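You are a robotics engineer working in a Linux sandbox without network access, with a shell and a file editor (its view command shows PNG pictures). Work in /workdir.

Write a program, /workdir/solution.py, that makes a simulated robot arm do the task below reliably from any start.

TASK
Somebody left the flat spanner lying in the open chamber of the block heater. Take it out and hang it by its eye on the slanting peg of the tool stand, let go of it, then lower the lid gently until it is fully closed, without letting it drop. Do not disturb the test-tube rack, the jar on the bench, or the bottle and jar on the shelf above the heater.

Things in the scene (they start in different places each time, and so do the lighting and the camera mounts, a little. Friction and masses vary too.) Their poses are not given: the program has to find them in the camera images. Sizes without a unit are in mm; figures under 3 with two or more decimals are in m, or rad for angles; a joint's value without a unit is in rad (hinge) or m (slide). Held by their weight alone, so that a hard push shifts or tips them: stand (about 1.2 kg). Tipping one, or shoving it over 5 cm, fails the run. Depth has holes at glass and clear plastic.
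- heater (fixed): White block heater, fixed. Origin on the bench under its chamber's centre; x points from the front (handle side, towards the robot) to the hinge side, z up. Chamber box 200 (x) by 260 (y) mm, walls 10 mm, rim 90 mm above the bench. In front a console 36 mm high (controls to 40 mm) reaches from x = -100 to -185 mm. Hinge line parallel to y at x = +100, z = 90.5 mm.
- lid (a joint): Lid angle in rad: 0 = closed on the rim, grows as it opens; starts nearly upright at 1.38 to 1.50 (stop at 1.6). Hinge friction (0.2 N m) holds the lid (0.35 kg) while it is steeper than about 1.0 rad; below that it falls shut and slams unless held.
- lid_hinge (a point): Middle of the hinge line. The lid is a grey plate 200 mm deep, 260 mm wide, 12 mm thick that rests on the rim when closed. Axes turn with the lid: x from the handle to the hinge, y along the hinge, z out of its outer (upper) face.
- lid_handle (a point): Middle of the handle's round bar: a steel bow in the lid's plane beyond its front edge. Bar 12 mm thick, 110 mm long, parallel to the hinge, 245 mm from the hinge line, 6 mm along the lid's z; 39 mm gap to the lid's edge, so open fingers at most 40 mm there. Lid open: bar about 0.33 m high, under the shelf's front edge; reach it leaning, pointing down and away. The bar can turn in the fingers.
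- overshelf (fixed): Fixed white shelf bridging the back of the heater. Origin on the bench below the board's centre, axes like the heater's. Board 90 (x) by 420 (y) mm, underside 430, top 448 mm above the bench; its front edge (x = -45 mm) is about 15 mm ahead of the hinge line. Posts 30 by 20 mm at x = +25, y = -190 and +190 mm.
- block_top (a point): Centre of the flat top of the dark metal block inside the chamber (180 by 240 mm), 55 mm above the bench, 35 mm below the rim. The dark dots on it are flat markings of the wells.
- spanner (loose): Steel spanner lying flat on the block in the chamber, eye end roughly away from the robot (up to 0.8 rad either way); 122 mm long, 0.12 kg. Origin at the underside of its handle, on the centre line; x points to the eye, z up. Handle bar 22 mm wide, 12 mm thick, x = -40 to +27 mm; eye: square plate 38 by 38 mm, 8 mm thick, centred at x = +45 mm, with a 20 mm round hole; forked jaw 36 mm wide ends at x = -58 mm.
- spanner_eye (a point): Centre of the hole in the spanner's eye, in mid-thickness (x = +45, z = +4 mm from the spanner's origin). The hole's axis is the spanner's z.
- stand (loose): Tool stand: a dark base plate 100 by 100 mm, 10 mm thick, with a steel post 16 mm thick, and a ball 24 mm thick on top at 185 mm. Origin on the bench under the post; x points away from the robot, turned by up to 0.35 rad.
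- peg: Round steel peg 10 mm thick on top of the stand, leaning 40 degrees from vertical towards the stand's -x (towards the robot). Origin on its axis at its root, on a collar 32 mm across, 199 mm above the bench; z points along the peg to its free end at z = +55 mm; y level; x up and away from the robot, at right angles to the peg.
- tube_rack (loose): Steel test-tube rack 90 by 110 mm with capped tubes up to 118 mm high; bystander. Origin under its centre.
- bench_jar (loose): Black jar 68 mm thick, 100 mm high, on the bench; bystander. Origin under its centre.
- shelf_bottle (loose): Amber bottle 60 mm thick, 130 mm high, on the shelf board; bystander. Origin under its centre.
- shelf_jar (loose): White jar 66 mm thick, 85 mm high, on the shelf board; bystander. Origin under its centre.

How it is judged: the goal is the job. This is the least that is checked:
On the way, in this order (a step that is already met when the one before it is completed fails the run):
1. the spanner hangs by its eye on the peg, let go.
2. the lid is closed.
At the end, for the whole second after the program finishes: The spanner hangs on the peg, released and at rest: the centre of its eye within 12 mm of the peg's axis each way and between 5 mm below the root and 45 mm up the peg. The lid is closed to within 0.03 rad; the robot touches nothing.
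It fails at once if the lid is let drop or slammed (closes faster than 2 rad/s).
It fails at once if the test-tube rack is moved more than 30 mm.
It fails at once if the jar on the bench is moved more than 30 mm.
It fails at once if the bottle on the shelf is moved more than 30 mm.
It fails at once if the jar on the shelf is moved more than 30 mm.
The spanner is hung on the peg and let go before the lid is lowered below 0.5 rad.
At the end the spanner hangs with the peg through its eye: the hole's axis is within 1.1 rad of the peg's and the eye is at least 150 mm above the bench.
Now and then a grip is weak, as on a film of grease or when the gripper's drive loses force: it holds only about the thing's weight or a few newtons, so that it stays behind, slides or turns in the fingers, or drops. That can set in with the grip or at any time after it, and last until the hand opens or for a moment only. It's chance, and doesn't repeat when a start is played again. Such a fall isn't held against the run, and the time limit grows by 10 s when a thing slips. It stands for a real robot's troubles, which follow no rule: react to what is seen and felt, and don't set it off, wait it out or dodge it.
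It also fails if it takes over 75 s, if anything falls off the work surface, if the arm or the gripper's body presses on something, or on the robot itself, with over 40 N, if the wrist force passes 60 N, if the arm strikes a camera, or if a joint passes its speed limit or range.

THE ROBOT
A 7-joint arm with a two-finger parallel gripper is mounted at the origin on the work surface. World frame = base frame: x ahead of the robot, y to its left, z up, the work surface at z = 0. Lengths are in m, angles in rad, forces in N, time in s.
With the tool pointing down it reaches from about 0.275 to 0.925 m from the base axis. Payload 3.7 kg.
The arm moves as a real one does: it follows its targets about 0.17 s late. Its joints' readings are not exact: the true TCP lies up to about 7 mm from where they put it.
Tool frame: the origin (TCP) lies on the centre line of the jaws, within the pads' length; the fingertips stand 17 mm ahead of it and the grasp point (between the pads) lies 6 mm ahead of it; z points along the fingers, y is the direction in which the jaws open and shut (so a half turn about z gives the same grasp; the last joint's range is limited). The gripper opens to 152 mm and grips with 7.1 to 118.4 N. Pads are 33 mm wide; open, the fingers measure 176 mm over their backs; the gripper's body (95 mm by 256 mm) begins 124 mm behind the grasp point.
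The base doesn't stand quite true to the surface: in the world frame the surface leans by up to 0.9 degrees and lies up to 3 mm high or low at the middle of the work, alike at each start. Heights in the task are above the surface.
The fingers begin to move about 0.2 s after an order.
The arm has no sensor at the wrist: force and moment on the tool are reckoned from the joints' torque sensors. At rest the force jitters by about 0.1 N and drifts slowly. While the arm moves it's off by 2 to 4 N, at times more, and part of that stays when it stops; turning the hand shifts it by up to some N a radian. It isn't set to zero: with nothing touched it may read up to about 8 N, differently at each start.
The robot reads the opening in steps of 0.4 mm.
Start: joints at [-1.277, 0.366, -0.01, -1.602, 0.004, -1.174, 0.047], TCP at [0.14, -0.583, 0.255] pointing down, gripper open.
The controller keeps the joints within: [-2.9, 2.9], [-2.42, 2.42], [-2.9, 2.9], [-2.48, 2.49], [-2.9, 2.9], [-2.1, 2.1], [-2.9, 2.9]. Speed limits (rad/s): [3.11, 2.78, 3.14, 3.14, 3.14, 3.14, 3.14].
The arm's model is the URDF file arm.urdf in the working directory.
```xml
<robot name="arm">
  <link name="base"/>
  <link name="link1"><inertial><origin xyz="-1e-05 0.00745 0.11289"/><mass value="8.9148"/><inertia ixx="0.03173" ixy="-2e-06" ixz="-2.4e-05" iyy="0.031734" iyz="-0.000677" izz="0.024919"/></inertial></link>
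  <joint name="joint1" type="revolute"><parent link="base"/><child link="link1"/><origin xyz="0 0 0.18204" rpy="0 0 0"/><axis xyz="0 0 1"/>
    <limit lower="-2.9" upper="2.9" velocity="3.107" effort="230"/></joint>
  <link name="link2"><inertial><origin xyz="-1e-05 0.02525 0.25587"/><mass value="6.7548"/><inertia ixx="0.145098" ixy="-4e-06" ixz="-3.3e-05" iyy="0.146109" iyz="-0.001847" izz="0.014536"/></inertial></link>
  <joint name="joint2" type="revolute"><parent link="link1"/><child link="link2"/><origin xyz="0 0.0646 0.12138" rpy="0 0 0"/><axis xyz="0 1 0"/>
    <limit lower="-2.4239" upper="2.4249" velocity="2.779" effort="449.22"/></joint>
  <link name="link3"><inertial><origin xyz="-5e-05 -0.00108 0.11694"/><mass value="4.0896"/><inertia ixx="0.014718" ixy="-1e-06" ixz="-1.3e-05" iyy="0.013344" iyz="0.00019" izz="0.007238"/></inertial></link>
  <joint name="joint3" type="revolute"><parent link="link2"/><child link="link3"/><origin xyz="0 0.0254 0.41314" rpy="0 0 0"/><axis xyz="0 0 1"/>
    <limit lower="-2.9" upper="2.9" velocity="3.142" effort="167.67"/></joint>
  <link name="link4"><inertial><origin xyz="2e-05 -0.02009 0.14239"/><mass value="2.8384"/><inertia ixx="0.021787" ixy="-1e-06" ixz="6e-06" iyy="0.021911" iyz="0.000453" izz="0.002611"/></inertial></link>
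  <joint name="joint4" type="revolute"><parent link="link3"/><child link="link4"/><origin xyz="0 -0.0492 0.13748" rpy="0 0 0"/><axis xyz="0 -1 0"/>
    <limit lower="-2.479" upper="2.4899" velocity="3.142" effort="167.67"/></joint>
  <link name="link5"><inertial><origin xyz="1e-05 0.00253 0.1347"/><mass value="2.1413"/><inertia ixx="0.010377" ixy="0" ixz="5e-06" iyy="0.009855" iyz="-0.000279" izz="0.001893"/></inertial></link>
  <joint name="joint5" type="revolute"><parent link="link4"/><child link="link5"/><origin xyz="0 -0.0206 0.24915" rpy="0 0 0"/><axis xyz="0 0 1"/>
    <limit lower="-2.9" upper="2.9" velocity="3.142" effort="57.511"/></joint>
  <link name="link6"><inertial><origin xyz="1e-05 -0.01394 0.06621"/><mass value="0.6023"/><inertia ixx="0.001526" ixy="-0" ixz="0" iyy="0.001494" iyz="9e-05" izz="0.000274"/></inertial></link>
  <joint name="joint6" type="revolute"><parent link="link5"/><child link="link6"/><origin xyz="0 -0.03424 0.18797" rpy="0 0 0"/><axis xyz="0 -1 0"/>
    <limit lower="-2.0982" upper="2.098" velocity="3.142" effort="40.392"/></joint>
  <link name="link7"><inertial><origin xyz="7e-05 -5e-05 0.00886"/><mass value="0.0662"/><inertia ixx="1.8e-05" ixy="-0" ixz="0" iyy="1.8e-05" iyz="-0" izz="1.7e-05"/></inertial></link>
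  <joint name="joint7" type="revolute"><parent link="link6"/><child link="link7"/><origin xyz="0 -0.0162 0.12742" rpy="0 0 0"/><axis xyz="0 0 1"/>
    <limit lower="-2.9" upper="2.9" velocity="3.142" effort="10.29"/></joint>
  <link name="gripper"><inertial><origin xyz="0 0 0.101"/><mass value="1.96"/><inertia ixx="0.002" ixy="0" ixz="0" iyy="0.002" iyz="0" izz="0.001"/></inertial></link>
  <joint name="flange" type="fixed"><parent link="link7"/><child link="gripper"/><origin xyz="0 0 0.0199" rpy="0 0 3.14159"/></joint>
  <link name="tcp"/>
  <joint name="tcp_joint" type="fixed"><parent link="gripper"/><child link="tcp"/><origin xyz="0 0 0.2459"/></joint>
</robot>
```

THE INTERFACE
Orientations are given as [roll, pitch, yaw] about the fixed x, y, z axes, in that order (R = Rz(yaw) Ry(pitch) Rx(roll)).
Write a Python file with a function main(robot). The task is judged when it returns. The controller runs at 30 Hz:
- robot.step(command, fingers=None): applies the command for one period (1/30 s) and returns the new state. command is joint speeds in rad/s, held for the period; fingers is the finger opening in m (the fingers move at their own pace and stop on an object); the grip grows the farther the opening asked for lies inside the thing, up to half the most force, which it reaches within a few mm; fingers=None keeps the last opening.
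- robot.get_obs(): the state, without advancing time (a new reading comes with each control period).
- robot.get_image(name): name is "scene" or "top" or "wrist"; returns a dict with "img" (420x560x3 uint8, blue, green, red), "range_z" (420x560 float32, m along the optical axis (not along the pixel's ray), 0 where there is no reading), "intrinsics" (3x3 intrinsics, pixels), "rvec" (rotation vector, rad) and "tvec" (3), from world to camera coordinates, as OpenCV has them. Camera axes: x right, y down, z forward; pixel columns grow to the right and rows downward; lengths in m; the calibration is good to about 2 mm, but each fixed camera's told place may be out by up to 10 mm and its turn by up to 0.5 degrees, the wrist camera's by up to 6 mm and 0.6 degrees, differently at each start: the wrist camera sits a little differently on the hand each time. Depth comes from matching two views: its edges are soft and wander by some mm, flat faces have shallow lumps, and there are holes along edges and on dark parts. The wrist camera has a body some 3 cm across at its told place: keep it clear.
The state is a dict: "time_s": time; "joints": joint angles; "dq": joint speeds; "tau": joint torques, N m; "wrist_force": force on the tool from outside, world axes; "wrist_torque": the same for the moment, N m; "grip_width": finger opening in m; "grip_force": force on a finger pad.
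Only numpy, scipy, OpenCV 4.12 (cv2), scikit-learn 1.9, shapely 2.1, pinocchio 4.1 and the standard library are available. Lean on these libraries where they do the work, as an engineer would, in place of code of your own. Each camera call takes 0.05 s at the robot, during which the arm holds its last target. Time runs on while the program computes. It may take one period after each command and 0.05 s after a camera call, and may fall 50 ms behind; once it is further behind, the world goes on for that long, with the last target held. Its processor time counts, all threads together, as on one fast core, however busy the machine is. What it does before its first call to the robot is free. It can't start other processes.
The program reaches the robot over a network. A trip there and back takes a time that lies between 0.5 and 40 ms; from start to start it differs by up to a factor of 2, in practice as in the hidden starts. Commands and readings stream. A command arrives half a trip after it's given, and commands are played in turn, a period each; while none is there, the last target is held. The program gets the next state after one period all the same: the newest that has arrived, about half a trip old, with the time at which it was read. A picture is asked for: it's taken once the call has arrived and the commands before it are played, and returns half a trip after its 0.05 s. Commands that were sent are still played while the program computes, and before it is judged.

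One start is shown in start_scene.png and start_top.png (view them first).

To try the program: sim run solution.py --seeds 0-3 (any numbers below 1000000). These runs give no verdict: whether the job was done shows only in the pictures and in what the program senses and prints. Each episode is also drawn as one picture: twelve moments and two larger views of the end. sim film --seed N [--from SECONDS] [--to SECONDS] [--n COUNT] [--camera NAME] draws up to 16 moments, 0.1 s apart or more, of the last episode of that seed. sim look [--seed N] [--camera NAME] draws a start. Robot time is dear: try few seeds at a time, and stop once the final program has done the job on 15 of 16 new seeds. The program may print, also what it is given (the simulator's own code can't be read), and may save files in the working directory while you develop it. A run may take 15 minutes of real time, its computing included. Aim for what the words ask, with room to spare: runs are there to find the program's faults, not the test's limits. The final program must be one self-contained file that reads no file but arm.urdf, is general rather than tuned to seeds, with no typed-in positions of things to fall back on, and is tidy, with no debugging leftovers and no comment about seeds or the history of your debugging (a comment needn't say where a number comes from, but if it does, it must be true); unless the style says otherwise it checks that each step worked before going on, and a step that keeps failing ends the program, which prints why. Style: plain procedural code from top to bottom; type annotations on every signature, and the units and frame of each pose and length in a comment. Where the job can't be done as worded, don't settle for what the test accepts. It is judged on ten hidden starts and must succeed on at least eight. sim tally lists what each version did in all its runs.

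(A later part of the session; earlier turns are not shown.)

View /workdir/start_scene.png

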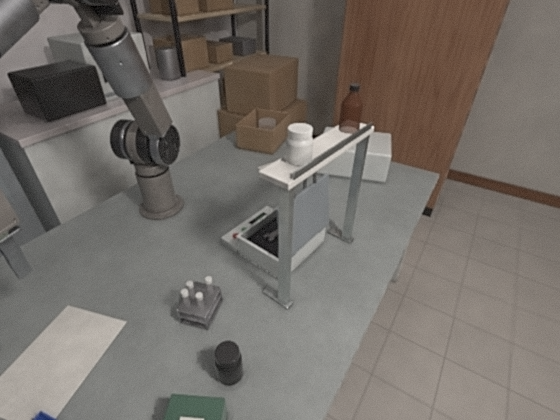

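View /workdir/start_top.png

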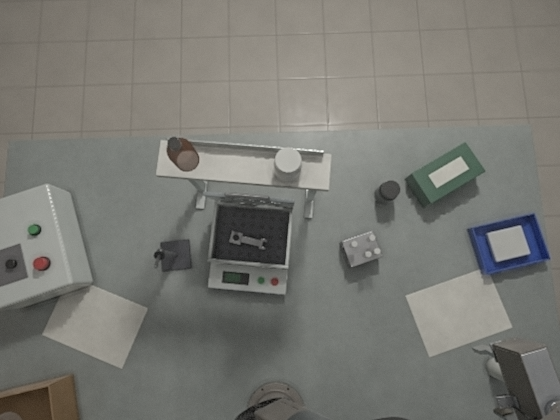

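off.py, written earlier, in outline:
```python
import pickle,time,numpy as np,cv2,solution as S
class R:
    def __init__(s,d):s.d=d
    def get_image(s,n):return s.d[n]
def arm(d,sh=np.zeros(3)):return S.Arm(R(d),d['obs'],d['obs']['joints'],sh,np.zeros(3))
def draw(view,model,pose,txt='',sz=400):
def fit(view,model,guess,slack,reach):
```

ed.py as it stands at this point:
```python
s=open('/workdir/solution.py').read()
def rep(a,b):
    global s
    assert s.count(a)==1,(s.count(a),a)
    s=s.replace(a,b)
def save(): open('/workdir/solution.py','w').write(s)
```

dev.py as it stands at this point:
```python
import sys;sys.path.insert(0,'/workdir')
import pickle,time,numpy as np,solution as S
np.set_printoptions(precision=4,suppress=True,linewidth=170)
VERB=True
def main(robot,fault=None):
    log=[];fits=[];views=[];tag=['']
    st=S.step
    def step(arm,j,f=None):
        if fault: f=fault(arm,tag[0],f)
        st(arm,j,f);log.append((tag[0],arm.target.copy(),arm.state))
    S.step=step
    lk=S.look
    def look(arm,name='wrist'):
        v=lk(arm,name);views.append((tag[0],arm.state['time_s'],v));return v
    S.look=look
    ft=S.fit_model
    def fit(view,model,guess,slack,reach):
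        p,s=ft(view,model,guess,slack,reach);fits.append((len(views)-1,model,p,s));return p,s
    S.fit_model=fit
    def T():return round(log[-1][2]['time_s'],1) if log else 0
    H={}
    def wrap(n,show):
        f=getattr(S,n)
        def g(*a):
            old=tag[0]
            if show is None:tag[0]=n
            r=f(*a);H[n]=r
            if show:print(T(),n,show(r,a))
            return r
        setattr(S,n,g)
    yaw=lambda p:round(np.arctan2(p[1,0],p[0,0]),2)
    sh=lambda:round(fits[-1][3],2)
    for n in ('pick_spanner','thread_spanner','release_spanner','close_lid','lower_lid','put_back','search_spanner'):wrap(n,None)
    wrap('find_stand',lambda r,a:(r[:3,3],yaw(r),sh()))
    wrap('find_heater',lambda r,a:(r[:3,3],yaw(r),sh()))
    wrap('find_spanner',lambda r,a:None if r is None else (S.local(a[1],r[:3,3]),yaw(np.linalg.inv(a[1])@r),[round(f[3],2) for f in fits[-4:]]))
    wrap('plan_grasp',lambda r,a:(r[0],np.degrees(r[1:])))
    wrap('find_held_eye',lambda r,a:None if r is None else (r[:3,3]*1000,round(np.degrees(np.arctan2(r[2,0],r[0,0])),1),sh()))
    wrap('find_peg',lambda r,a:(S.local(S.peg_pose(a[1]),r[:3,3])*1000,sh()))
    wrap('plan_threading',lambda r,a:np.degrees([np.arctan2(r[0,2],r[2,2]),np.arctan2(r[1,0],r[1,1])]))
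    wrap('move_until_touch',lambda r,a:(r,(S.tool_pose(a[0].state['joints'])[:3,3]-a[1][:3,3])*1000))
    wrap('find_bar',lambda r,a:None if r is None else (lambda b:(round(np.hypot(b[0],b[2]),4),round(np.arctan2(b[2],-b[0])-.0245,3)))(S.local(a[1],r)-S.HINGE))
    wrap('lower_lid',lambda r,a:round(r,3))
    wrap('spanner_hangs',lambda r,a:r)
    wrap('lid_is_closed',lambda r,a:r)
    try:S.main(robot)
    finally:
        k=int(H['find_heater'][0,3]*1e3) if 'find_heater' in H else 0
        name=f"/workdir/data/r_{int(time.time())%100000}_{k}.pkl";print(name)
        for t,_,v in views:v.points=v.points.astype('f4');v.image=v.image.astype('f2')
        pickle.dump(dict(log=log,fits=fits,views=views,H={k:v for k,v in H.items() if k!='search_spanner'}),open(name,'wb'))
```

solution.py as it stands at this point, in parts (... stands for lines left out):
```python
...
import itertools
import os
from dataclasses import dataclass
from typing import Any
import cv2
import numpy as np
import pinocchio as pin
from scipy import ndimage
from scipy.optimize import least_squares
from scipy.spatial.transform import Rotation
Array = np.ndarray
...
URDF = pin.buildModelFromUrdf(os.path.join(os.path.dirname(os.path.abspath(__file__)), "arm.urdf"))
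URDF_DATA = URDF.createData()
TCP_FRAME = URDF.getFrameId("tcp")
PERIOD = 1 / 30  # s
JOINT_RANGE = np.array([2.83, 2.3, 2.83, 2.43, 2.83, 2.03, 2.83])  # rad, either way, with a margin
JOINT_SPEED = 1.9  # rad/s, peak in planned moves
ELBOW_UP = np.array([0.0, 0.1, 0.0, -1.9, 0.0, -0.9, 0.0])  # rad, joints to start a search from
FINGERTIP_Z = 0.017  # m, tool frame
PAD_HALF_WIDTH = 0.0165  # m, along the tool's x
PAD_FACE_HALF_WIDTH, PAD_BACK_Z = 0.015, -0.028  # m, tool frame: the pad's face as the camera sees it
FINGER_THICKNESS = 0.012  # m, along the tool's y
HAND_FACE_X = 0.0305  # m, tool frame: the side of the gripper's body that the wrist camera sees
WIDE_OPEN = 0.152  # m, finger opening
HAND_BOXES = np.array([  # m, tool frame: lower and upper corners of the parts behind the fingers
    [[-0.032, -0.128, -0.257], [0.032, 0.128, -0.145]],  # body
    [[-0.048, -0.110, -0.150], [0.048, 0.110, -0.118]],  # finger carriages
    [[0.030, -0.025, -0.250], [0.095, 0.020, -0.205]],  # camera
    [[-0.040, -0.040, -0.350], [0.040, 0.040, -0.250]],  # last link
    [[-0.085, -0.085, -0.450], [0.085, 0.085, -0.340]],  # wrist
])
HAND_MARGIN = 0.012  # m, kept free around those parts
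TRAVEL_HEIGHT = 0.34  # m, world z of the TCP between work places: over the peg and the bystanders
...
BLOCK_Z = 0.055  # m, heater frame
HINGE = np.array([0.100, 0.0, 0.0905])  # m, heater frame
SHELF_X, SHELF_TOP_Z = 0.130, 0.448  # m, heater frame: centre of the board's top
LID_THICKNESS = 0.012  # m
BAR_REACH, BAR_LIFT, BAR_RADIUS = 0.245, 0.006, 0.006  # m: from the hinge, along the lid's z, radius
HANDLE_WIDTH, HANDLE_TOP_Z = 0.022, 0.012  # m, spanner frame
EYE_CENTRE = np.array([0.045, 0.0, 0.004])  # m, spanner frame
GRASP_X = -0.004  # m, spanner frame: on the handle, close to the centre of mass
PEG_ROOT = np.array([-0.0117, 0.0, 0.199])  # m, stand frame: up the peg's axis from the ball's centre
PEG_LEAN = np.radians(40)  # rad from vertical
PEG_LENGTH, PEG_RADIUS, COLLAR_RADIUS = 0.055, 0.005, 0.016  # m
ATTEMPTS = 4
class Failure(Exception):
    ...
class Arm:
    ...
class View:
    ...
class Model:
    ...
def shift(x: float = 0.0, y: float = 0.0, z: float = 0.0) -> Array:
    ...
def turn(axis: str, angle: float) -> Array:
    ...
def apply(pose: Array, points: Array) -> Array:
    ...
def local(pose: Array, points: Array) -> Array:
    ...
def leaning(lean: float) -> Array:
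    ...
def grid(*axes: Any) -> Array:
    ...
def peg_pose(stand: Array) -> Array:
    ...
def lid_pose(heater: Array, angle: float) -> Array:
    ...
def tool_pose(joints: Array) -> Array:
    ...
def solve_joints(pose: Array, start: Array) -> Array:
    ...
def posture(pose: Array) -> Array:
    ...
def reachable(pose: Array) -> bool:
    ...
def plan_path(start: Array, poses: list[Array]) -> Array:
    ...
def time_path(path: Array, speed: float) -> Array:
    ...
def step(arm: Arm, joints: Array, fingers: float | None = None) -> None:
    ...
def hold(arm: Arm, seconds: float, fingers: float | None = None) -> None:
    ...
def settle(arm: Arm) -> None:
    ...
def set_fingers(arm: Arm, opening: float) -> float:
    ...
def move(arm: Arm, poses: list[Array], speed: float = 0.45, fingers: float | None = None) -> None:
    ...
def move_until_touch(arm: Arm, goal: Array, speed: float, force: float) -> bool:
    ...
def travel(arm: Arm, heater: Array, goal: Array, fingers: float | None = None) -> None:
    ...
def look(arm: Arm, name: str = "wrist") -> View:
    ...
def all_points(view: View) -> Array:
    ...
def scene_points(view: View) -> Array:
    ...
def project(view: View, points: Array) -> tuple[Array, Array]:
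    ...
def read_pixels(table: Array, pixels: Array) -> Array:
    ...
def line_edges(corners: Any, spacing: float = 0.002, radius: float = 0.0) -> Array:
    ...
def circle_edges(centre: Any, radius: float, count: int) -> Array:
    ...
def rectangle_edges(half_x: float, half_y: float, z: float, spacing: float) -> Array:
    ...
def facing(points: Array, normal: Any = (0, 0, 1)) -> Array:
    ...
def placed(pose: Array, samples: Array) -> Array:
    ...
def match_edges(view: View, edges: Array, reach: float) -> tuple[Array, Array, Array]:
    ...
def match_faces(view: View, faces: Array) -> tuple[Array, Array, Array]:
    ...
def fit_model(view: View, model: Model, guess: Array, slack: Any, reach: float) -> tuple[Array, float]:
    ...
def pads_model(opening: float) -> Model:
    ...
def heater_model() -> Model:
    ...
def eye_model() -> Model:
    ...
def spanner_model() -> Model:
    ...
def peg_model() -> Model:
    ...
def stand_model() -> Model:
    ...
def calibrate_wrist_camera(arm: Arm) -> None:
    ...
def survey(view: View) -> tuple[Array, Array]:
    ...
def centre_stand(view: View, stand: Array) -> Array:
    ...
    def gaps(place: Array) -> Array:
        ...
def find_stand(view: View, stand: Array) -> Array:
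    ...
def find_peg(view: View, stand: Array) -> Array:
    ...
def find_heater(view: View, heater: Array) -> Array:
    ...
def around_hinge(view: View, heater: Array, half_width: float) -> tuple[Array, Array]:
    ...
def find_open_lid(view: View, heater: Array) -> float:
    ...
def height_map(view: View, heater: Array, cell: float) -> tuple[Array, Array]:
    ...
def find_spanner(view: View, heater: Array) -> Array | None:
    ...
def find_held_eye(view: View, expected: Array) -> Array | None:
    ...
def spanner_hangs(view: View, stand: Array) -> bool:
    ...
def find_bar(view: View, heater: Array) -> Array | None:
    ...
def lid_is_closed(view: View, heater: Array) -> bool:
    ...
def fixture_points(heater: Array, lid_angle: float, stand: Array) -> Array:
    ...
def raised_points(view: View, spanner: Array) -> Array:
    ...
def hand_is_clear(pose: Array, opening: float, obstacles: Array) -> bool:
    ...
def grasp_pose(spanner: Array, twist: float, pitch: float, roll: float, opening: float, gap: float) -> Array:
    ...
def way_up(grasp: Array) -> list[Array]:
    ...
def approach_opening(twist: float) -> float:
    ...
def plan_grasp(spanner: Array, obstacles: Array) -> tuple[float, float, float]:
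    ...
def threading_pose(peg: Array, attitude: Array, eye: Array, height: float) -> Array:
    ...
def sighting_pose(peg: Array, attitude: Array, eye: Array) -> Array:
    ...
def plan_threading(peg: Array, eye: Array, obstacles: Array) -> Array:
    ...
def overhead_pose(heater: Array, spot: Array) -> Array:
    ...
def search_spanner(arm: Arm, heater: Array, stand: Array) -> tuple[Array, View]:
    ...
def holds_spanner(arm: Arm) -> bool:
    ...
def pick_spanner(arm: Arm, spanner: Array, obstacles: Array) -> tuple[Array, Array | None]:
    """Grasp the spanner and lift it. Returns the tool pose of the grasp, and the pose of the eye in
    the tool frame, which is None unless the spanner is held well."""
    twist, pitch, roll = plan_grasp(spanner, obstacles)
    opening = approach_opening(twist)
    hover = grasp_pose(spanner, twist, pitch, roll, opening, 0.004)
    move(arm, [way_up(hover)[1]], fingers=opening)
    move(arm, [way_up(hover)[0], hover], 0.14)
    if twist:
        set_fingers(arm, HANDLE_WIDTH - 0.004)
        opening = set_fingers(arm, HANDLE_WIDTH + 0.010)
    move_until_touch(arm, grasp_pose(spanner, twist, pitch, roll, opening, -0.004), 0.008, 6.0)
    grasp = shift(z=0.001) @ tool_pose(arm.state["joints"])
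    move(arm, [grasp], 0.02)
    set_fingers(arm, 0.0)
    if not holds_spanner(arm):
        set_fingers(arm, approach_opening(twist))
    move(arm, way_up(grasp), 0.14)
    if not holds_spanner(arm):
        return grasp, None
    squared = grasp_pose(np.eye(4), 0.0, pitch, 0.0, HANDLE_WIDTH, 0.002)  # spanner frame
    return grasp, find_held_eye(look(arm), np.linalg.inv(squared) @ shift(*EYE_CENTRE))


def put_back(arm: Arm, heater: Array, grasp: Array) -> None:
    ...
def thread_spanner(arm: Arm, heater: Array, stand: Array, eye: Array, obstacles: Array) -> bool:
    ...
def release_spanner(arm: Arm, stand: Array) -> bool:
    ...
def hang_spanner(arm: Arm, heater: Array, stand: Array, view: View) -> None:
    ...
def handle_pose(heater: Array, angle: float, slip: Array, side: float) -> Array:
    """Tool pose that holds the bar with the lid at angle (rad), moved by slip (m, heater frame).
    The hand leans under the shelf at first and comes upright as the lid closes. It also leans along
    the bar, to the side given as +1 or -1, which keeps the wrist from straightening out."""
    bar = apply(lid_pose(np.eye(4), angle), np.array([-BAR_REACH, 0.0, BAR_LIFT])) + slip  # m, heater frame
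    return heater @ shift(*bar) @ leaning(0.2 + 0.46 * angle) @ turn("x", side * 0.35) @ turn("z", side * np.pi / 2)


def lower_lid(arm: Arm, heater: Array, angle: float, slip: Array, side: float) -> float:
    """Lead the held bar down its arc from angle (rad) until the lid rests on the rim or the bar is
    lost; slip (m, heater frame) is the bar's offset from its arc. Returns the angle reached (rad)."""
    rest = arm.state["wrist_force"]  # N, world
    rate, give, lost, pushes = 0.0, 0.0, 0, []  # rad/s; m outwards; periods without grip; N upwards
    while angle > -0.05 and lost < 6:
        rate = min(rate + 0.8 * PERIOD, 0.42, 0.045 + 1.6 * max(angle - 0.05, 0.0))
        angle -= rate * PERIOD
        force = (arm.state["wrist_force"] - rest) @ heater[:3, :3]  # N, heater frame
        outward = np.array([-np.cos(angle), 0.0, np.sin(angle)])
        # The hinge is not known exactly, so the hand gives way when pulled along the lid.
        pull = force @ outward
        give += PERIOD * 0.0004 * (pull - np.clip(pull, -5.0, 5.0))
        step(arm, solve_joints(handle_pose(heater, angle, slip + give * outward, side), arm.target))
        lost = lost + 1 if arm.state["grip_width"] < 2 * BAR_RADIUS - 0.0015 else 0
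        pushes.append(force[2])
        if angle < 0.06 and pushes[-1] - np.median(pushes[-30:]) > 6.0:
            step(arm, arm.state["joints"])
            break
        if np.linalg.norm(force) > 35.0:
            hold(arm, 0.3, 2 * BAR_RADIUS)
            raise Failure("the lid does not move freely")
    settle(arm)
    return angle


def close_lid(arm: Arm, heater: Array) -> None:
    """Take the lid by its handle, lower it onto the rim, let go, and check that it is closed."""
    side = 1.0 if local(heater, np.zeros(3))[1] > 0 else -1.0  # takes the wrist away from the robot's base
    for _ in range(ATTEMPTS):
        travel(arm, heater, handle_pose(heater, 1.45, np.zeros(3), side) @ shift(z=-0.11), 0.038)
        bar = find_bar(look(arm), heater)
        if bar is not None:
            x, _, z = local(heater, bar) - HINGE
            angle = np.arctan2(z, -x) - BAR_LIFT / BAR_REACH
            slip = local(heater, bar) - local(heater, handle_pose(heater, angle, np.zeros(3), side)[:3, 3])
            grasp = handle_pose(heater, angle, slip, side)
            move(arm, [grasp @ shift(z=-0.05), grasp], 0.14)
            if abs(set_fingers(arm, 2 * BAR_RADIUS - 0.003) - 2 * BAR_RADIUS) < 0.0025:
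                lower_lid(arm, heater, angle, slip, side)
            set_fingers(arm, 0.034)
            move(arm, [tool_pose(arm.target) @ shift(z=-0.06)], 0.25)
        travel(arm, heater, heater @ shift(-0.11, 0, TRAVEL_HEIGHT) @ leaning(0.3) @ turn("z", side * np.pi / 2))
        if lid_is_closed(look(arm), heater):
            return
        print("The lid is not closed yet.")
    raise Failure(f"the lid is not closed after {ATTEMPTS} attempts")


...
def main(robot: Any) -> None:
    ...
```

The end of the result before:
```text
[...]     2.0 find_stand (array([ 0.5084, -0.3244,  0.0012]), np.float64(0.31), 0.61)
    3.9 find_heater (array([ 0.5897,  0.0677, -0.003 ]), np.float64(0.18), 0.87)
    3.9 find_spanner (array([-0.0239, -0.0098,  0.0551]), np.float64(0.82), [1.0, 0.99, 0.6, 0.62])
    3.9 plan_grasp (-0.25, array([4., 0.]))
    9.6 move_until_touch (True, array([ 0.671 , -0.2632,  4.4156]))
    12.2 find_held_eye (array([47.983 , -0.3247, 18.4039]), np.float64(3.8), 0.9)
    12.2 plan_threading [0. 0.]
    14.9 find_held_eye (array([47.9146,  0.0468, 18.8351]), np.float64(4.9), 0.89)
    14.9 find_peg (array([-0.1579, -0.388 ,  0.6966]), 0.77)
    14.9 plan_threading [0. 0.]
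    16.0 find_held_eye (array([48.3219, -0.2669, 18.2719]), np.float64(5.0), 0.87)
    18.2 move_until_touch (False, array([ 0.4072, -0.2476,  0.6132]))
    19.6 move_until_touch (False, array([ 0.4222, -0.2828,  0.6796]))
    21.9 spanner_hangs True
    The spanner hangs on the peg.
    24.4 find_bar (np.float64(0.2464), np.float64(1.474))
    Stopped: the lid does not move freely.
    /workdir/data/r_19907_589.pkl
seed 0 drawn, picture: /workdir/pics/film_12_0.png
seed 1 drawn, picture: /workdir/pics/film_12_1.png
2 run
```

```bash
cd /workdir; cat > rv.py <<'E'
import sys,pickle;from off import *
def load(f):
    d=pickle.load(open(f,'rb'))
    for t,_,v in d['views']:v.image=v.image.astype('f4')
    return d
def trace(d,t0,t1,k=2):
    h=d['H']['find_heater']
    for tag,q,o in d['log'][::k]:
        if t0<=o['time_s']<=t1:
            p=S.local(h,S.tool_pose(o['joints'])[:3,3]);c=S.local(h,S.tool_pose(q)[:3,3]);b=p-S.HINGE;cb=c-S.HINGE
            print(f"{o['time_s']:.2f} {tag[:6]} p{np.round(p*1000,1)} c-p{np.round((c-p)*1000,1)} r {np.hypot(b[0],b[2])*1000:.1f} rc {np.hypot(cb[0],cb[2])*1000:.1f} a {np.arctan2(b[2],-b[0])-.0245:.3f} F{np.round(o['wrist_force']@h[:3,:3],1)} w{o['grip_width']*1000:.1f} g{o['grip_force']:.1f}")
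if __name__=='__main__':
    d=load(sys.argv[1]);trace(d,*map(float,sys.argv[2:4]),int(sys.argv[4]) if len(sys.argv)>4 else 2)
E
python3 rv.py data/r_19907_589.pkl 25 31 3;python3 rv.py data/r_19907_589.pkl 6.5 11.4 3; python3 rv.py data/r_19905_594.pkl 25.5 31 3
```

View /workdir/pics/film_12_1.png

```text
25.06 close_ p[ 14.7 -31.6 392.6] c-p[ 18.2  10.7 -16.7] r 313.9 rc 293.2 a 1.271 F[-2.3 -2.3 -2.2] w37.9 g0.0
25.16 close_ p[ 25.1 -26.6 385. ] c-p[ 18.4  10.7 -16.9] r 303.9 rc 283.3 a 1.297 F[-2.1 -2.1 -0.5] w37.9 g0.0
25.26 close_ p[ 35.4 -21.2 377. ] c-p[ 18.3  10.3 -17. ] r 293.7 rc 273.4 a 1.325 F[-0.8 -1.8 -1.7] w37.9 g0.0
25.36 close_ p[ 45.4 -15.8 368.6] c-p[ 18.5   9.7 -17. ] r 283.4 rc 263.6 a 1.352 F[-0.6 -1.6 -3.1] w37.9 g0.0
25.46 close_ p[ 54.7 -10.5 359.4] c-p[ 19.    9.  -15.9] r 272.7 rc 254.4 a 1.379 F[-1.1 -3.  -1.4] w37.9 g0.0
25.56 close_ p[ 63.4  -5.1 349.7] c-p[ 16.8   6.8 -11.8] r 261.8 rc 248.2 a 1.406 F[-2.1 -2.  -3. ] w37.9 g0.0
25.66 close_ p[ 72.4  -1.  342.4] c-p[ 9.6  3.6 -6.1] r 253.4 rc 246.5 a 1.437 F[-0.4 -1.8 -1.5] w37.9 g0.0
25.76 close_ p[ 78.5   1.5 337.8] c-p[ 3.7  1.1 -1.6] r 248.3 rc 246.4 a 1.459 F[-0.1 -2.2 -2. ] w37.9 g0.0
25.86 close_ p[ 81.    2.4 336.6] c-p[ 1.1  0.2 -0.3] r 246.8 rc 246.4 a 1.469 F[-1.4 -1.3 -2.1] w37.9 g0.0
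25.96 close_ p[ 81.9   2.3 337.1] c-p[ 0.2  0.3 -0.8] r 247.3 rc 246.4 a 1.473 F[-0.5 -2.  -1.6] w37.9 g0.0
26.06 close_ p[ 82.2   2.1 337.3] c-p[-0.1  0.5 -1.1] r 247.5 rc 246.4 a 1.474 F[-0.6 -3.6 -1.8] w37.9 g0.0
26.16 close_ p[ 82.3   2.  337.4] c-p[-0.2  0.6 -1.2] r 247.5 rc 246.4 a 1.475 F[-1.7 -3.3 -2. ] w37.9 g0.0
26.26 close_ p[ 82.3   2.  337.5] c-p[-0.2  0.6 -1.2] r 247.6 rc 246.4 a 1.475 F[-1.3 -2.9 -2.2] w37.9 g0.0
26.36 close_ p[ 82.3   2.  337.5] c-p[-0.2  0.6 -1.2] r 247.6 rc 246.4 a 1.475 F[-1.1 -3.  -2.4] w24.2 g0.0
26.46 close_ p[ 82.2   2.  336.9] c-p[-0.   0.6 -0.6] r 247.0 rc 246.4 a 1.474 F[ -0.2  -1.1 -23.6] w11.5 g57.1
26.56 close_ p[ 82.4   2.  336.8] c-p[-0.3  0.7 -0.5] r 246.9 rc 246.4 a 1.475 F[-1.4 -1.2 -5.3] w11.5 g59.2
26.66 lower_ p[ 82.4   2.  336.8] c-p[-1.6  0.7 -0.6] r 246.9 rc 246.4 a 1.475 F[-1.2 -1.3 -5.1] w11.5 g59.2
26.76 lower_ p[ 82.4   2.  336.7] c-p[-4.8  0.7 -0.9] r 246.9 rc 246.4 a 1.475 F[-1.4 -1.2 -5.1] w11.5 g59.2
26.86 lower_ p[ 82.3   1.9 336.7] c-p[-10.    0.7  -1.4] r 246.8 rc 246.4 a 1.475 F[ 0.5 -0.3 -0.8] w11.5 g59.2
26.96 lower_ p[ 80.9   1.9 336.5] c-p[-15.8   0.7  -1.6] r 246.7 rc 246.8 a 1.469 F[-1.1  3.6 17. ] w11.5 g59.0
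27.06 lower_ p[ 76.5   1.9 336.2] c-p[-20.5   0.7  -2.4] r 246.8 rc 247.3 a 1.451 F[ 3.2  8.4 -1.1] w11.5 g58.9
27.16 lower_ p[ 70.2   1.9 335.7] c-p[-24.2   0.7  -3.9] r 247.0 rc 247.2 a 1.425 F[ 4.1  9.4 -5.5] w11.5 g59.1
27.26 lower_ p[ 61.9   2.  334.7] c-p[-26.    0.6  -5.4] r 247.1 rc 247.2 a 1.391 F[ 5.2  6.8 -8.6] w11.5 g59.2
27.36 lower_ p[ 52.8   2.2 333.3] c-p[-26.8   0.4  -7. ] r 247.4 rc 247.2 a 1.354 F[ 3.   7.5 -4.6] w11.5 g59.2
27.46 lower_ p[ 43.6   2.3 331.6] c-p[-27.4   0.3  -8.6] r 247.6 rc 247.2 a 1.317 F[ 1.7  0.  -1.8] w11.5 g59.2
27.56 lower_ p[ 34.6   2.4 329.5] c-p[-28.    0.2 -10.2] r 247.8 rc 247.2 a 1.279 F[ 1.9 -1.4  3.6] w11.5 g59.2
27.66 lower_ p[ 24.7   2.6 326.9] c-p[-27.7   0.  -11.5] r 248.1 rc 247.4 a 1.238 F[-2.2 -8.7  9.2] w11.5 g59.2
27.76 lower_ p[ 15.2   2.7 323.9] c-p[-27.7  -0.1 -12.7] r 248.4 rc 247.7 a 1.198 F[-0.7 -6.2 10.9] w11.5 g59.2
27.86 lower_ p[  5.6   2.8 320.1] c-p[-27.3  -0.2 -13.5] r 248.3 rc 248.1 a 1.156 F[-0.7 -5.5  9.9] w11.5 g59.2
27.96 lower_ p[ -4.1   2.9 315.5] c-p[-26.8  -0.2 -14. ] r 247.9 rc 248.3 a 1.113 F[-1.3 -5.4  9.7] w11.5 g59.1
28.06 lower_ p[-13.5   2.9 310.4] c-p[-26.1  -0.3 -14.4] r 247.5 rc 248.5 a 1.070 F[-0.9 -6.7  5.5] w11.5 g59.1
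28.16 lower_ p[-22.8   3.  304.9] c-p[-25.4  -0.4 -14.9] r 247.1 rc 248.6 a 1.026 F[-0.3 -4.7  2.8] w11.5 g59.1
28.26 lower_ p[-32.3   3.1 298.7] c-p[-24.1  -0.5 -15. ] r 246.7 rc 248.6 a 0.980 F[ 3.5 -4.6 -0.3] w11.5 g59.1
28.36 lower_ p[-43.5   3.2 291.4] c-p[-20.8  -0.6 -14.4] r 246.9 rc 248.5 a 0.926 F[ 3.3 -5.3  0. ] w11.5 g59.1
28.46 lower_ p[-53.8   3.3 284.1] c-p[-18.1  -0.7 -14.1] r 247.2 rc 248.5 a 0.875 F[ 6.9 -1.5 -5.8] w11.5 g59.1
28.56 lower_ p[-62.2   3.3 277.4] c-p[-17.   -0.7 -14.9] r 247.5 rc 248.4 a 0.832 F[ 7.3  0.4 -7.6] w11.5 g59.2
28.66 lower_ p[-69.4   3.3 271.3] c-p[-16.6  -0.7 -16.7] r 247.8 rc 248.1 a 0.794 F[ 16.5   4.  -17.7] w11.5 g59.2
28.76 lower_ p[-75.8   3.3 265.7] c-p[-16.1  -0.7 -19.6] r 248.2 rc 247.1 a 0.759 F[ 38.3   9.1 -38.5] w11.5 g59.2
28.86 lower_ p[-81.8   3.4 259.6] c-p[-10.1  -0.8 -13.5] r 248.3 rc 247.1 a 0.725 F[ 28.8   9.5 -27.1] w11.5 g59.2
28.96 lower_ p[-86.5   3.5 254.4] c-p[-5.4 -0.9 -8.3] r 248.3 rc 247.1 a 0.696 F[ 15.5   5.4 -13.4] w11.5 g59.2
29.06 lower_ p[-89.1   3.4 252.1] c-p[-2.8 -0.8 -6. ] r 248.7 rc 247.1 a 0.683 F[ 3.6 -0.  -5.2] w11.9 g3.0
6.54 pick_s p[-48.  -11.1 148.4] c-p[ 11.1  -1.5 -24. ] r 158.9 rc 141.0 a 0.349 F[ 1.3  4.9 -1. ] w52.5 g0.0
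6.64 pick_s p[-41.8 -12.1 135.9] c-p[  9.2  -1.1 -24.6] r 148.9 rc 134.2 a 0.285 F[1.4 4.6 0.4] w52.5 g0.0
6.74 pick_s p[-36.2 -12.9 123.4] c-p[  5.9  -0.5 -25.8] r 140.1 rc 130.5 a 0.212 F[ 0.2  2.6 -0.1] w52.5 g0.0
6.84 pick_s p[-30.5 -13.5 111.1] c-p[  1.9  -0.  -26. ] r 132.2 rc 128.8 a 0.132 F[ 0.4  4.4 -2.1] w52.5 g0.0
6.94 pick_s p[-24.5 -14.1  99.6] c-p[ -3.4   0.5 -21.2] r 124.8 rc 128.4 a 0.048 F[3.1 3.9 1.5] w52.5 g0.0
7.04 pick_s p[-23.5 -14.2  88.3] c-p[ -4.2   0.5 -11.2] r 123.6 rc 128.4 a -0.042 F[ 1.1  2.8 -2.6] w52.5 g0.0
7.14 pick_s p[-25.4 -14.   81.2] c-p[-2.3  0.4 -4. ] r 125.7 rc 128.4 a -0.099 F[-1.3  3.1 -0.6] w52.5 g0.0
7.24 pick_s p[-25.9 -14.   79. ] c-p[-1.8  0.4 -1.9] r 126.5 rc 128.4 a -0.115 F[-0.8  3.  -0.8] w52.5 g0.0
7.34 pick_s p[-26.  -14.   78.7] c-p[-1.7  0.4 -1.6] r 126.6 rc 128.4 a -0.117 F[-0.9  3.3  0.2] w52.5 g0.0
7.44 pick_s p[-26.3 -14.   78.6] c-p[-1.4  0.3 -1.4] r 126.9 rc 128.4 a -0.119 F[-1.8  3.  -0.1] w52.5 g0.0
7.54 pick_s p[-26.5 -13.9  78.4] c-p[-1.2  0.3 -1.3] r 127.1 rc 128.4 a -0.120 F[-1.8  3.4  0.1] w52.5 g0.0
7.64 pick_s p[-26.7 -13.9  78.4] c-p[-1.   0.3 -1.2] r 127.2 rc 128.4 a -0.120 F[-1.1  3.   0.1] w49.8 g0.0
7.74 pick_s p[-26.7 -13.9  78.3] c-p[-1.   0.3 -1.2] r 127.3 rc 128.4 a -0.120 F[-0.8  3.   0.4] w31.6 g0.0
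7.84 pick_s p[-26.8 -13.9  78.3] c-p[-0.9  0.3 -1.1] r 127.3 rc 128.4 a -0.120 F[-0.7  3.5  0.9] w21.2 g59.1
7.94 pick_s p[-26.8 -13.9  78.3] c-p[-0.9  0.3 -1.1] r 127.3 rc 128.4 a -0.120 F[-0.6  3.1  0.9] w21.2 g59.1
8.04 pick_s p[-26.8 -13.9  78.3] c-p[-0.9  0.3 -1.1] r 127.3 rc 128.4 a -0.120 F[-0.7  2.9  1. ] w21.2 g59.1
8.14 pick_s p[-26.8 -13.9  78.2] c-p[-0.9  0.3 -1.1] r 127.3 rc 128.4 a -0.121 F[-3.3  4.3 19.6] w21.2 g59.1
8.24 pick_s p[-27.  -13.9  77.7] c-p[-0.7  0.3 -0.5] r 127.7 rc 128.4 a -0.125 F[-2.2  4.  -0.1] w30.1 g0.0
8.34 pick_s p[-27.1 -13.9  77.4] c-p[-0.6  0.3 -0.2] r 127.7 rc 128.4 a -0.127 F[-0.6  2.4  0.6] w31.6 g0.0
8.44 pick_s p[-27.1 -13.9  77.4] c-p[-0.6  0.3 -0.2] r 127.7 rc 128.4 a -0.127 F[-0.9  2.7  0.7] w32.0 g0.0
8.54 pick_s p[-27.1 -13.9  77.4] c-p[-0.6  0.3 -0.2] r 127.7 rc 128.4 a -0.127 F[-1.1  2.7  0.8] w32.0 g0.0
8.64 pick_s p[-27.1 -13.9  77.4] c-p[-0.6  0.3 -0.7] r 127.7 rc 128.4 a -0.127 F[-1.3  2.7  0.9] w32.0 g0.0
8.74 pick_s p[-27.1 -13.9  77.4] c-p[-0.6  0.3 -1.5] r 127.7 rc 128.5 a -0.127 F[-1.1  2.7  0.9] w32.0 g0.0
8.84 pick_s p[-26.9 -13.9  77.2] c-p[-0.8  0.3 -2.2] r 127.6 rc 128.6 a -0.129 F[-1.4  2.3  1.5] w32.0 g0.0
8.94 pick_s p[-27.3 -13.9  76.3] c-p[-0.3  0.3 -2. ] r 128.1 rc 128.7 a -0.136 F[-1.5  2.6  0.2] w32.0 g0.0
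9.04 pick_s p[-27.4 -13.9  75.3] c-p[-0.3  0.4 -1.8] r 128.3 rc 128.8 a -0.143 F[-0.5  3.  -0.9] w32.0 g0.0
9.14 pick_s p[-27.2 -14.   74.5] c-p[-0.4  0.4 -1.9] r 128.2 rc 128.9 a -0.149 F[-0.5  2.   0.4] w32.0 g0.0
9.24 pick_s p[-27.1 -14.   73.9] c-p[-0.5  0.4 -2. ] r 128.2 rc 129.0 a -0.155 F[-0.2  2.9  1.4] w32.0 g0.5
9.34 pick_s p[-27.1 -14.   73.6] c-p[-0.   0.   0.1] r 128.2 rc 128.2 a -0.157 F[-4.   2.  17.4] w32.0 g8.6
9.44 pick_s p[-27.1 -13.9  73.6] c-p[-0.   0.   0.1] r 128.2 rc 128.2 a -0.157 F[-4.3  1.9 18. ] w32.0 g8.9
9.54 pick_s p[-27.1 -13.9  73.6] c-p[-0.   0.   0.1] r 128.2 rc 128.2 a -0.157 F[-4.   1.9 17.9] w32.0 g8.9
9.64 pick_s p[-27.1 -14.   73.6] c-p[-0.   0.   0.1] r 128.2 rc 128.2 a -0.157 F[-4.   1.8 18.1] w32.0 g8.9
9.74 pick_s p[-27.1 -14.   73.6] c-p[-0.   0.   0.4] r 128.2 rc 128.2 a -0.157 F[-4.   1.9 18.4] w32.0 g8.9
9.84 pick_s p[-27.1 -14.   73.6] c-p[-0. -0.  1.] r 128.2 rc 128.1 a -0.157 F[-4.1  2.  18.2] w32.0 g8.9
9.94 pick_s p[-27.1 -14.   73.6] c-p[-0. -0.  1.] r 128.2 rc 128.1 a -0.157 F[-4.2  2.  18.1] w32.0 g8.9
10.04 pick_s p[-27.1 -13.9  73.6] c-p[-0. -0.  1.] r 128.2 rc 128.1 a -0.157 F[-4.1  1.7 18.1] w32.0 g8.9
10.14 pick_s p[-27.1 -13.9  73.6] c-p[-0. -0.  1.] r 128.2 rc 128.1 a -0.157 F[-4.2  1.8 18.1] w32.0 g8.9
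10.24 pick_s p[-27.1 -14.   73.6] c-p[-0. -0.  1.] r 128.2 rc 128.1 a -0.157 F[-4.1  1.9 18.2] w32.0 g8.9
10.34 pick_s p[-27.1 -14.   73.6] c-p[-0. -0.  1.] r 128.2 rc 128.1 a -0.157 F[-4.   1.9 18.1] w32.0 g8.9
10.44 pick_s p[-27.1 -14.   73.6] c-p[-0. -0.  1.] r 128.2 rc 128.1 a -0.157 F[-3.9  1.8 18.3] w32.0 g8.9
10.54 pick_s p[-26.2 -14.6  73.7] c-p[-0.9  0.7  0.9] r 127.3 rc 128.1 a -0.157 F[ 4.9 -1.4  8.2] w21.6 g59.8
10.64 pick_s p[-26.2 -14.7  73.7] c-p[-0.9  0.7  0.9] r 127.3 rc 128.1 a -0.157 F[4.6 0.1 8.5] w21.6 g60.4
10.74 pick_s p[-26.2 -14.7  73.7] c-p[-0.9  0.7  1.1] r 127.3 rc 128.1 a -0.157 F[4.8 0.2 8.6] w21.6 g60.4
10.84 pick_s p[-26.2 -14.7  73.7] c-p[-1.3  0.7  4.6] r 127.3 rc 128.1 a -0.157 F[4.6 0.1 8.4] w21.6 g60.4
10.94 pick_s p[-26.2 -14.7  73.7] c-p[-2.6  0.8 15. ] r 127.3 rc 128.9 a -0.157 F[4.6 0.2 8.6] w21.6 g60.4
11.04 pick_s p[-28.8 -14.1  74.5] c-p[-1.9  0.5 27.8] r 129.8 rc 131.3 a -0.148 F[ 1.   5.5 -5.1] w21.6 g59.2
11.14 pick_s p[-34.  -13.5  82.4] c-p[ 0.   0.2 33.4] r 134.3 rc 136.3 a -0.085 F[ 5.2  2.2 -6.4] w21.6 g59.2
11.24 pick_s p[-34.  -13.2  98.3] c-p[-5.3  0.7 30.3] r 134.3 rc 144.4 a 0.034 F[ 4.   2.8 -4.3] w21.6 g59.2
11.34 pick_s p[-36.5 -12.7 114.7] c-p[-9.   1.2 26.3] r 138.6 rc 154.1 a 0.151 F[ 1.3  5.6 -0.8] w21.6 g59.2
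25.59 close_ p[ 36.   11.4 361.4] c-p[ 16.6  -9.5 -18.7] r 278.4 rc 256.7 a 1.314 F[-0.5 -6.5 -3.1] w37.9 g0.0
25.69 close_ p[ 45.2   6.2 352.3] c-p[ 14.2  -7.8 -15.8] r 267.5 rc 249.3 a 1.340 F[-1.5 -7.2 -2.4] w37.9 g0.0
25.79 close_ p[ 53.8   1.5 343.9] c-p[ 7.8 -4.2 -9.4] r 257.6 rc 247.0 a 1.366 F[-0.8 -6.9 -3.2] w37.9 g0.0
25.89 close_ p[ 59.1  -1.9 337.7] c-p[ 2.6 -0.8 -3.3] r 250.5 rc 246.9 a 1.382 F[-1.  -7.3 -4. ] w37.9 g0.0
25.99 close_ p[ 61.3  -3.  335.4] c-p[ 0.4  0.3 -1.1] r 248.0 rc 246.9 a 1.389 F[-0.7 -7.4 -1.3] w37.9 g0.0
26.09 close_ p[ 61.9  -2.8 335.5] c-p[-0.2  0.1 -1.1] r 248.0 rc 246.9 a 1.392 F[-0.6 -7.  -1.5] w37.9 g0.0
26.19 close_ p[ 62.1  -2.5 335.5] c-p[-0.4 -0.2 -1.2] r 248.0 rc 246.9 a 1.393 F[-0.9 -7.1 -1.9] w37.9 g0.0
26.29 close_ p[ 62.1  -2.4 335.5] c-p[-0.4 -0.3 -1.1] r 247.9 rc 246.9 a 1.393 F[-0.9 -7.3 -2.6] w37.9 g0.0
26.39 close_ p[ 62.1  -2.4 335.5] c-p[-0.4 -0.3 -1.1] r 247.9 rc 246.9 a 1.393 F[-1.2 -7.3 -2.2] w37.9 g0.0
26.49 close_ p[ 62.   -2.4 335.5] c-p[-0.4 -0.3 -1.1] r 247.9 rc 246.9 a 1.393 F[-1.  -7.6 -2.2] w24.2 g0.0
26.59 close_ p[ 62.   -2.4 335.4] c-p[-0.3 -0.3 -1. ] r 247.9 rc 246.9 a 1.392 F[-1.6 -8.3 -2.7] w11.5 g51.1
26.69 close_ p[ 62.   -2.4 335.4] c-p[-0.3 -0.3 -1. ] r 247.8 rc 246.9 a 1.392 F[-1.3 -7.9 -2.9] w11.5 g59.2
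26.79 lower_ p[ 62.   -2.4 335.4] c-p[-1.6 -0.3 -1.2] r 247.8 rc 246.9 a 1.392 F[-1.3 -8.  -3.1] w11.5 g59.2
26.89 lower_ p[ 62.   -2.4 335.4] c-p[-4.8 -0.3 -1.8] r 247.8 rc 246.9 a 1.392 F[-1.3 -8.  -2.9] w11.5 g59.2
26.99 lower_ p[ 61.9  -2.5 335.3] c-p[-9.9 -0.3 -2.7] r 247.8 rc 246.9 a 1.392 F[-1.5 -4.8  4. ] w11.5 g59.2
27.09 lower_ p[ 61.   -2.5 334.9] c-p[-16.1  -0.2  -3.1] r 247.5 rc 247.5 a 1.388 F[-5.   1.4 37.4] w11.5 g59.0
27.19 lower_ p[ 56.9  -2.5 334.3] c-p[-12.   -0.3  -2.5] r 247.5 rc 247.5 a 1.371 F[-5.   0.9 28.5] w11.5 g58.9
27.29 lower_ p[ 53.1  -2.4 333.7] c-p[-8.3 -0.3 -1.9] r 247.6 rc 247.5 a 1.356 F[-0.2 -2.8 14.3] w11.5 g59.2
27.39 lower_ p[ 50.9  -2.9 332. ] c-p[-6.   0.2 -0.2] r 246.5 rc 247.5 a 1.346 F[-0.6 -4.2 -1.2] w11.9 g1.0
```

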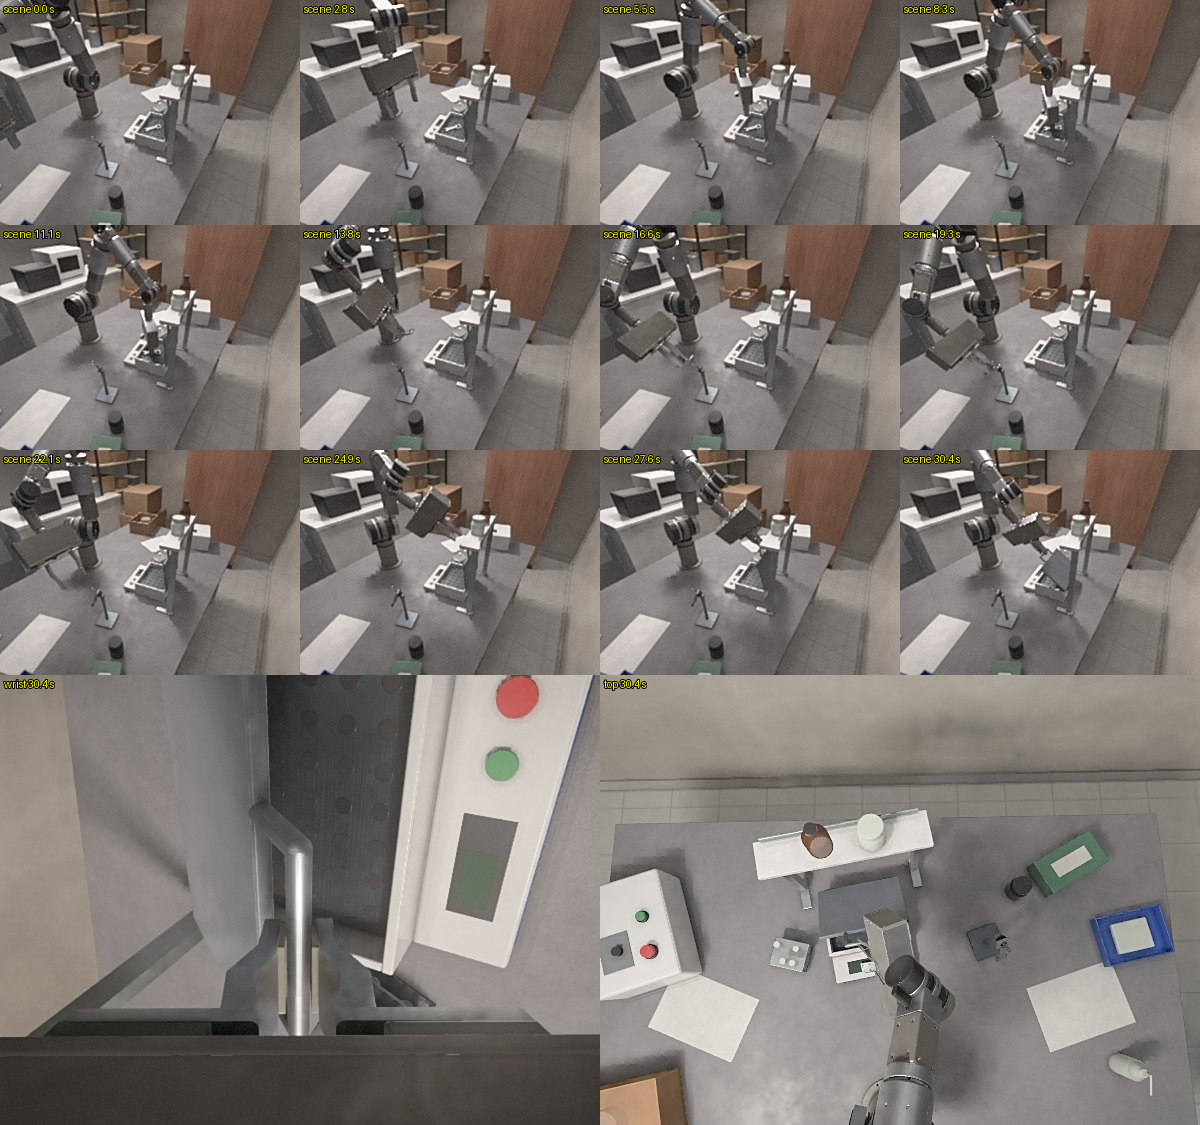

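```bash
cd /workdir; python3 - <<'E'
from ed import *
import ed
a=ed.s.index("def lower_lid(");b=ed.s.index("def close_lid(")
ed.s=ed.s[:a]+'''def lower_lid(arm: Arm, heater: Array, angle: float, slip: Array, side: float) -> None:
    """Lead the bar down its arc from angle (rad) until the lid rests on the rim; slip (m, heater
    frame) is the bar's offset from its arc. The fingers never open on the way, so even a weak grip
    leaves the lower one under the bar."""
    rest = arm.state["wrist_force"]  # N, world
    rate, give, lifts = 0.0, 0.0, []  # rad/s; m away from the hinge; N against closing
    for _ in range(round(18 / PERIOD)):
        force = (arm.state["wrist_force"] - rest) @ heater[:3, :3]  # N, heater frame
        outward = np.array([-np.cos(angle), 0.0, np.sin(angle)])
        pull = force @ outward
        lifts.append(force @ [np.sin(angle), 0.0, np.cos(angle)])
        on_rim = angle < 0.1 and lifts[-1] - np.median(lifts[-30:]) > (7.0 if angle < 0.02 else 15.0)
        if on_rim or angle < -0.05:
            step(arm, arm.state["joints"])
            return
        # The hinge is not known exactly, so the hand slows down and gives way when pulled along the lid.
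        give += PERIOD * 0.0002 * (pull - np.clip(pull, -4.0, 4.0))
        ease = np.clip((28.0 - np.linalg.norm(force)) / 16.0, 0.0, 1.0)
        rate = min(rate + 0.3 * PERIOD, ease * np.interp(angle, [0.02, 0.15, 0.5, 0.8], [0.04, 0.15, 0.22, 0.3]))
        angle -= rate * PERIOD
        step(arm, solve_joints(handle_pose(heater, angle, slip + give * outward, side), arm.target))
    raise Failure("the lid does not move freely")


'''+ed.s[b:]
rep('''            if abs(set_fingers(arm, 2 * BAR_RADIUS - 0.003) - 2 * BAR_RADIUS) < 0.0025:
                lower_lid(arm, heater, angle, slip, side)
''','''            set_fingers(arm, 2 * BAR_RADIUS + 0.004)
            set_fingers(arm, 2 * BAR_RADIUS - 0.0005)  # a light pinch, in which the bar can turn and slide
            if arm.state["grip_force"] > 0.3:
                lower_lid(arm, heater, angle, slip, side)
''')
rep('''    grasp = shift(z=0.001) @ tool_pose(arm.state["joints"])
    move(arm, [grasp], 0.02)
''','''    grasp = shift(z=0.0015) @ tool_pose(arm.state["joints"])
    step(arm, solve_joints(grasp, arm.target))
''')
rep("> -0.03" if 0 else "local(heater, np.zeros(3))[1] > 0 else","local(heater, np.zeros(3))[1] > -0.03 else")
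save()
E
sed -i "s/wrap('lower_lid',lambda r,a:round(r,3))/wrap('lower_lid',lambda r,a:'done')/" dev.py; sim run dev.py --seeds 1-2
```

```text
seed 1: ran (50.94 s, 0.53 s of it while the program computed)
  peaks (forces smoothed over 0.04 s; joint_speed as a share of its limit): {'wrist_N': 27.58, 'joint_speed': 0.54}
  printed:
    2.0 find_stand (array([ 0.5084, -0.3244,  0.0012]), np.float64(0.31), 0.61)
    3.9 find_heater (array([ 0.5897,  0.0677, -0.003 ]), np.float64(0.18), 0.87)
    3.9 find_spanner (array([-0.0239, -0.0098,  0.0551]), np.float64(0.82), [1.0, 0.99, 0.6, 0.62])
    3.9 plan_grasp (-0.25, array([4., 0.]))
    9.6 move_until_touch (True, array([ 0.673 , -0.276 ,  4.4191]))
    The spanner is not in the fingers.
    13.3 find_spanner (array([-0.0315, -0.0076,  0.0549]), np.float64(0.58), [0.98, 0.98, 0.32, 0.56])
    13.3 plan_grasp (0, array([4., 0.]))
    17.9 move_until_touch (True, array([0.8002, 0.4998, 4.2305]))
    20.0 find_held_eye (array([48.5425, -0.4116, 17.4549]), np.float64(4.0), 0.94)
    20.0 plan_threading [0. 0.]
    22.7 find_held_eye (array([48.667 , -0.0474, 17.7756]), np.float64(3.4), 0.91)
    22.7 find_peg (array([-0.2037, -0.3515,  0.3364]), 0.76)
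    22.7 plan_threading [0. 0.]
    23.8 find_held_eye (array([48.8866, -0.2897, 17.5733]), np.float64(3.9), 0.84)
    25.9 move_until_touch (False, array([-0.1185, -0.7119,  0.5573]))
    27.4 move_until_touch (False, array([-0.1028, -0.764 ,  0.6029]))
    29.7 spanner_hangs True
    The spanner hangs on the peg.
    32.2 find_bar (np.float64(0.246), np.float64(1.473))
    45.9 lower_lid done
    49.5 lid_is_closed True
    The lid is closed.
    /workdir/data/r_20013_589.pkl
seed 2: ran (42.59 s, 0.34 s of it while the program computed)
  peaks (forces smoothed over 0.04 s; joint_speed as a share of its limit): {'wrist_N': 29.79, 'joint_speed': 0.61}
  printed:
    3.5 find_stand (array([ 0.4993,  0.3306, -0.006 ]), np.float64(-0.14), 0.75)
    5.4 find_heater (array([ 0.5799, -0.0383, -0.0023]), np.float64(-0.17), 0.85)
    5.4 find_spanner (array([-0.0136,  0.018 ,  0.0548]), np.float64(0.7), [0.98, 0.98, 0.67, 0.69])
    5.4 plan_grasp (-0.25, array([8., 0.]))
    10.7 move_until_touch (True, array([ 0.3541, -0.9434,  5.1403]))
    12.7 find_held_eye (array([48.7158,  0.3083, 23.0638]), np.float64(8.0), 0.99)
    12.7 plan_threading [0. 0.]
    15.7 find_held_eye (array([47.7959,  0.4511, 22.713 ]), np.float64(9.8), 0.91)
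    15.7 find_peg (array([ 0.666 ,  0.2981, -0.6036]), 0.73)
    15.7 plan_threading [0. 0.]
    16.9 find_held_eye (array([48.0749,  0.4857, 22.6594]), np.float64(9.5), 1.0)
    19.0 move_until_touch (False, array([-0.0411,  0.8551,  0.5136]))
    20.5 move_until_touch (False, array([-0.0297,  0.9183,  0.57  ]))
    22.9 spanner_hangs True
    The spanner hangs on the peg.
    25.3 find_bar (np.float64(0.2466), np.float64(1.433))
    37.3 lower_lid done
    41.1 lid_is_closed True
    The lid is closed.
    /workdir/data/r_20008_579.pkl
seed 1 drawn, picture: /workdir/pics/film_14_1.png
seed 2 drawn, picture: /workdir/pics/film_14_2.png
2 run
```

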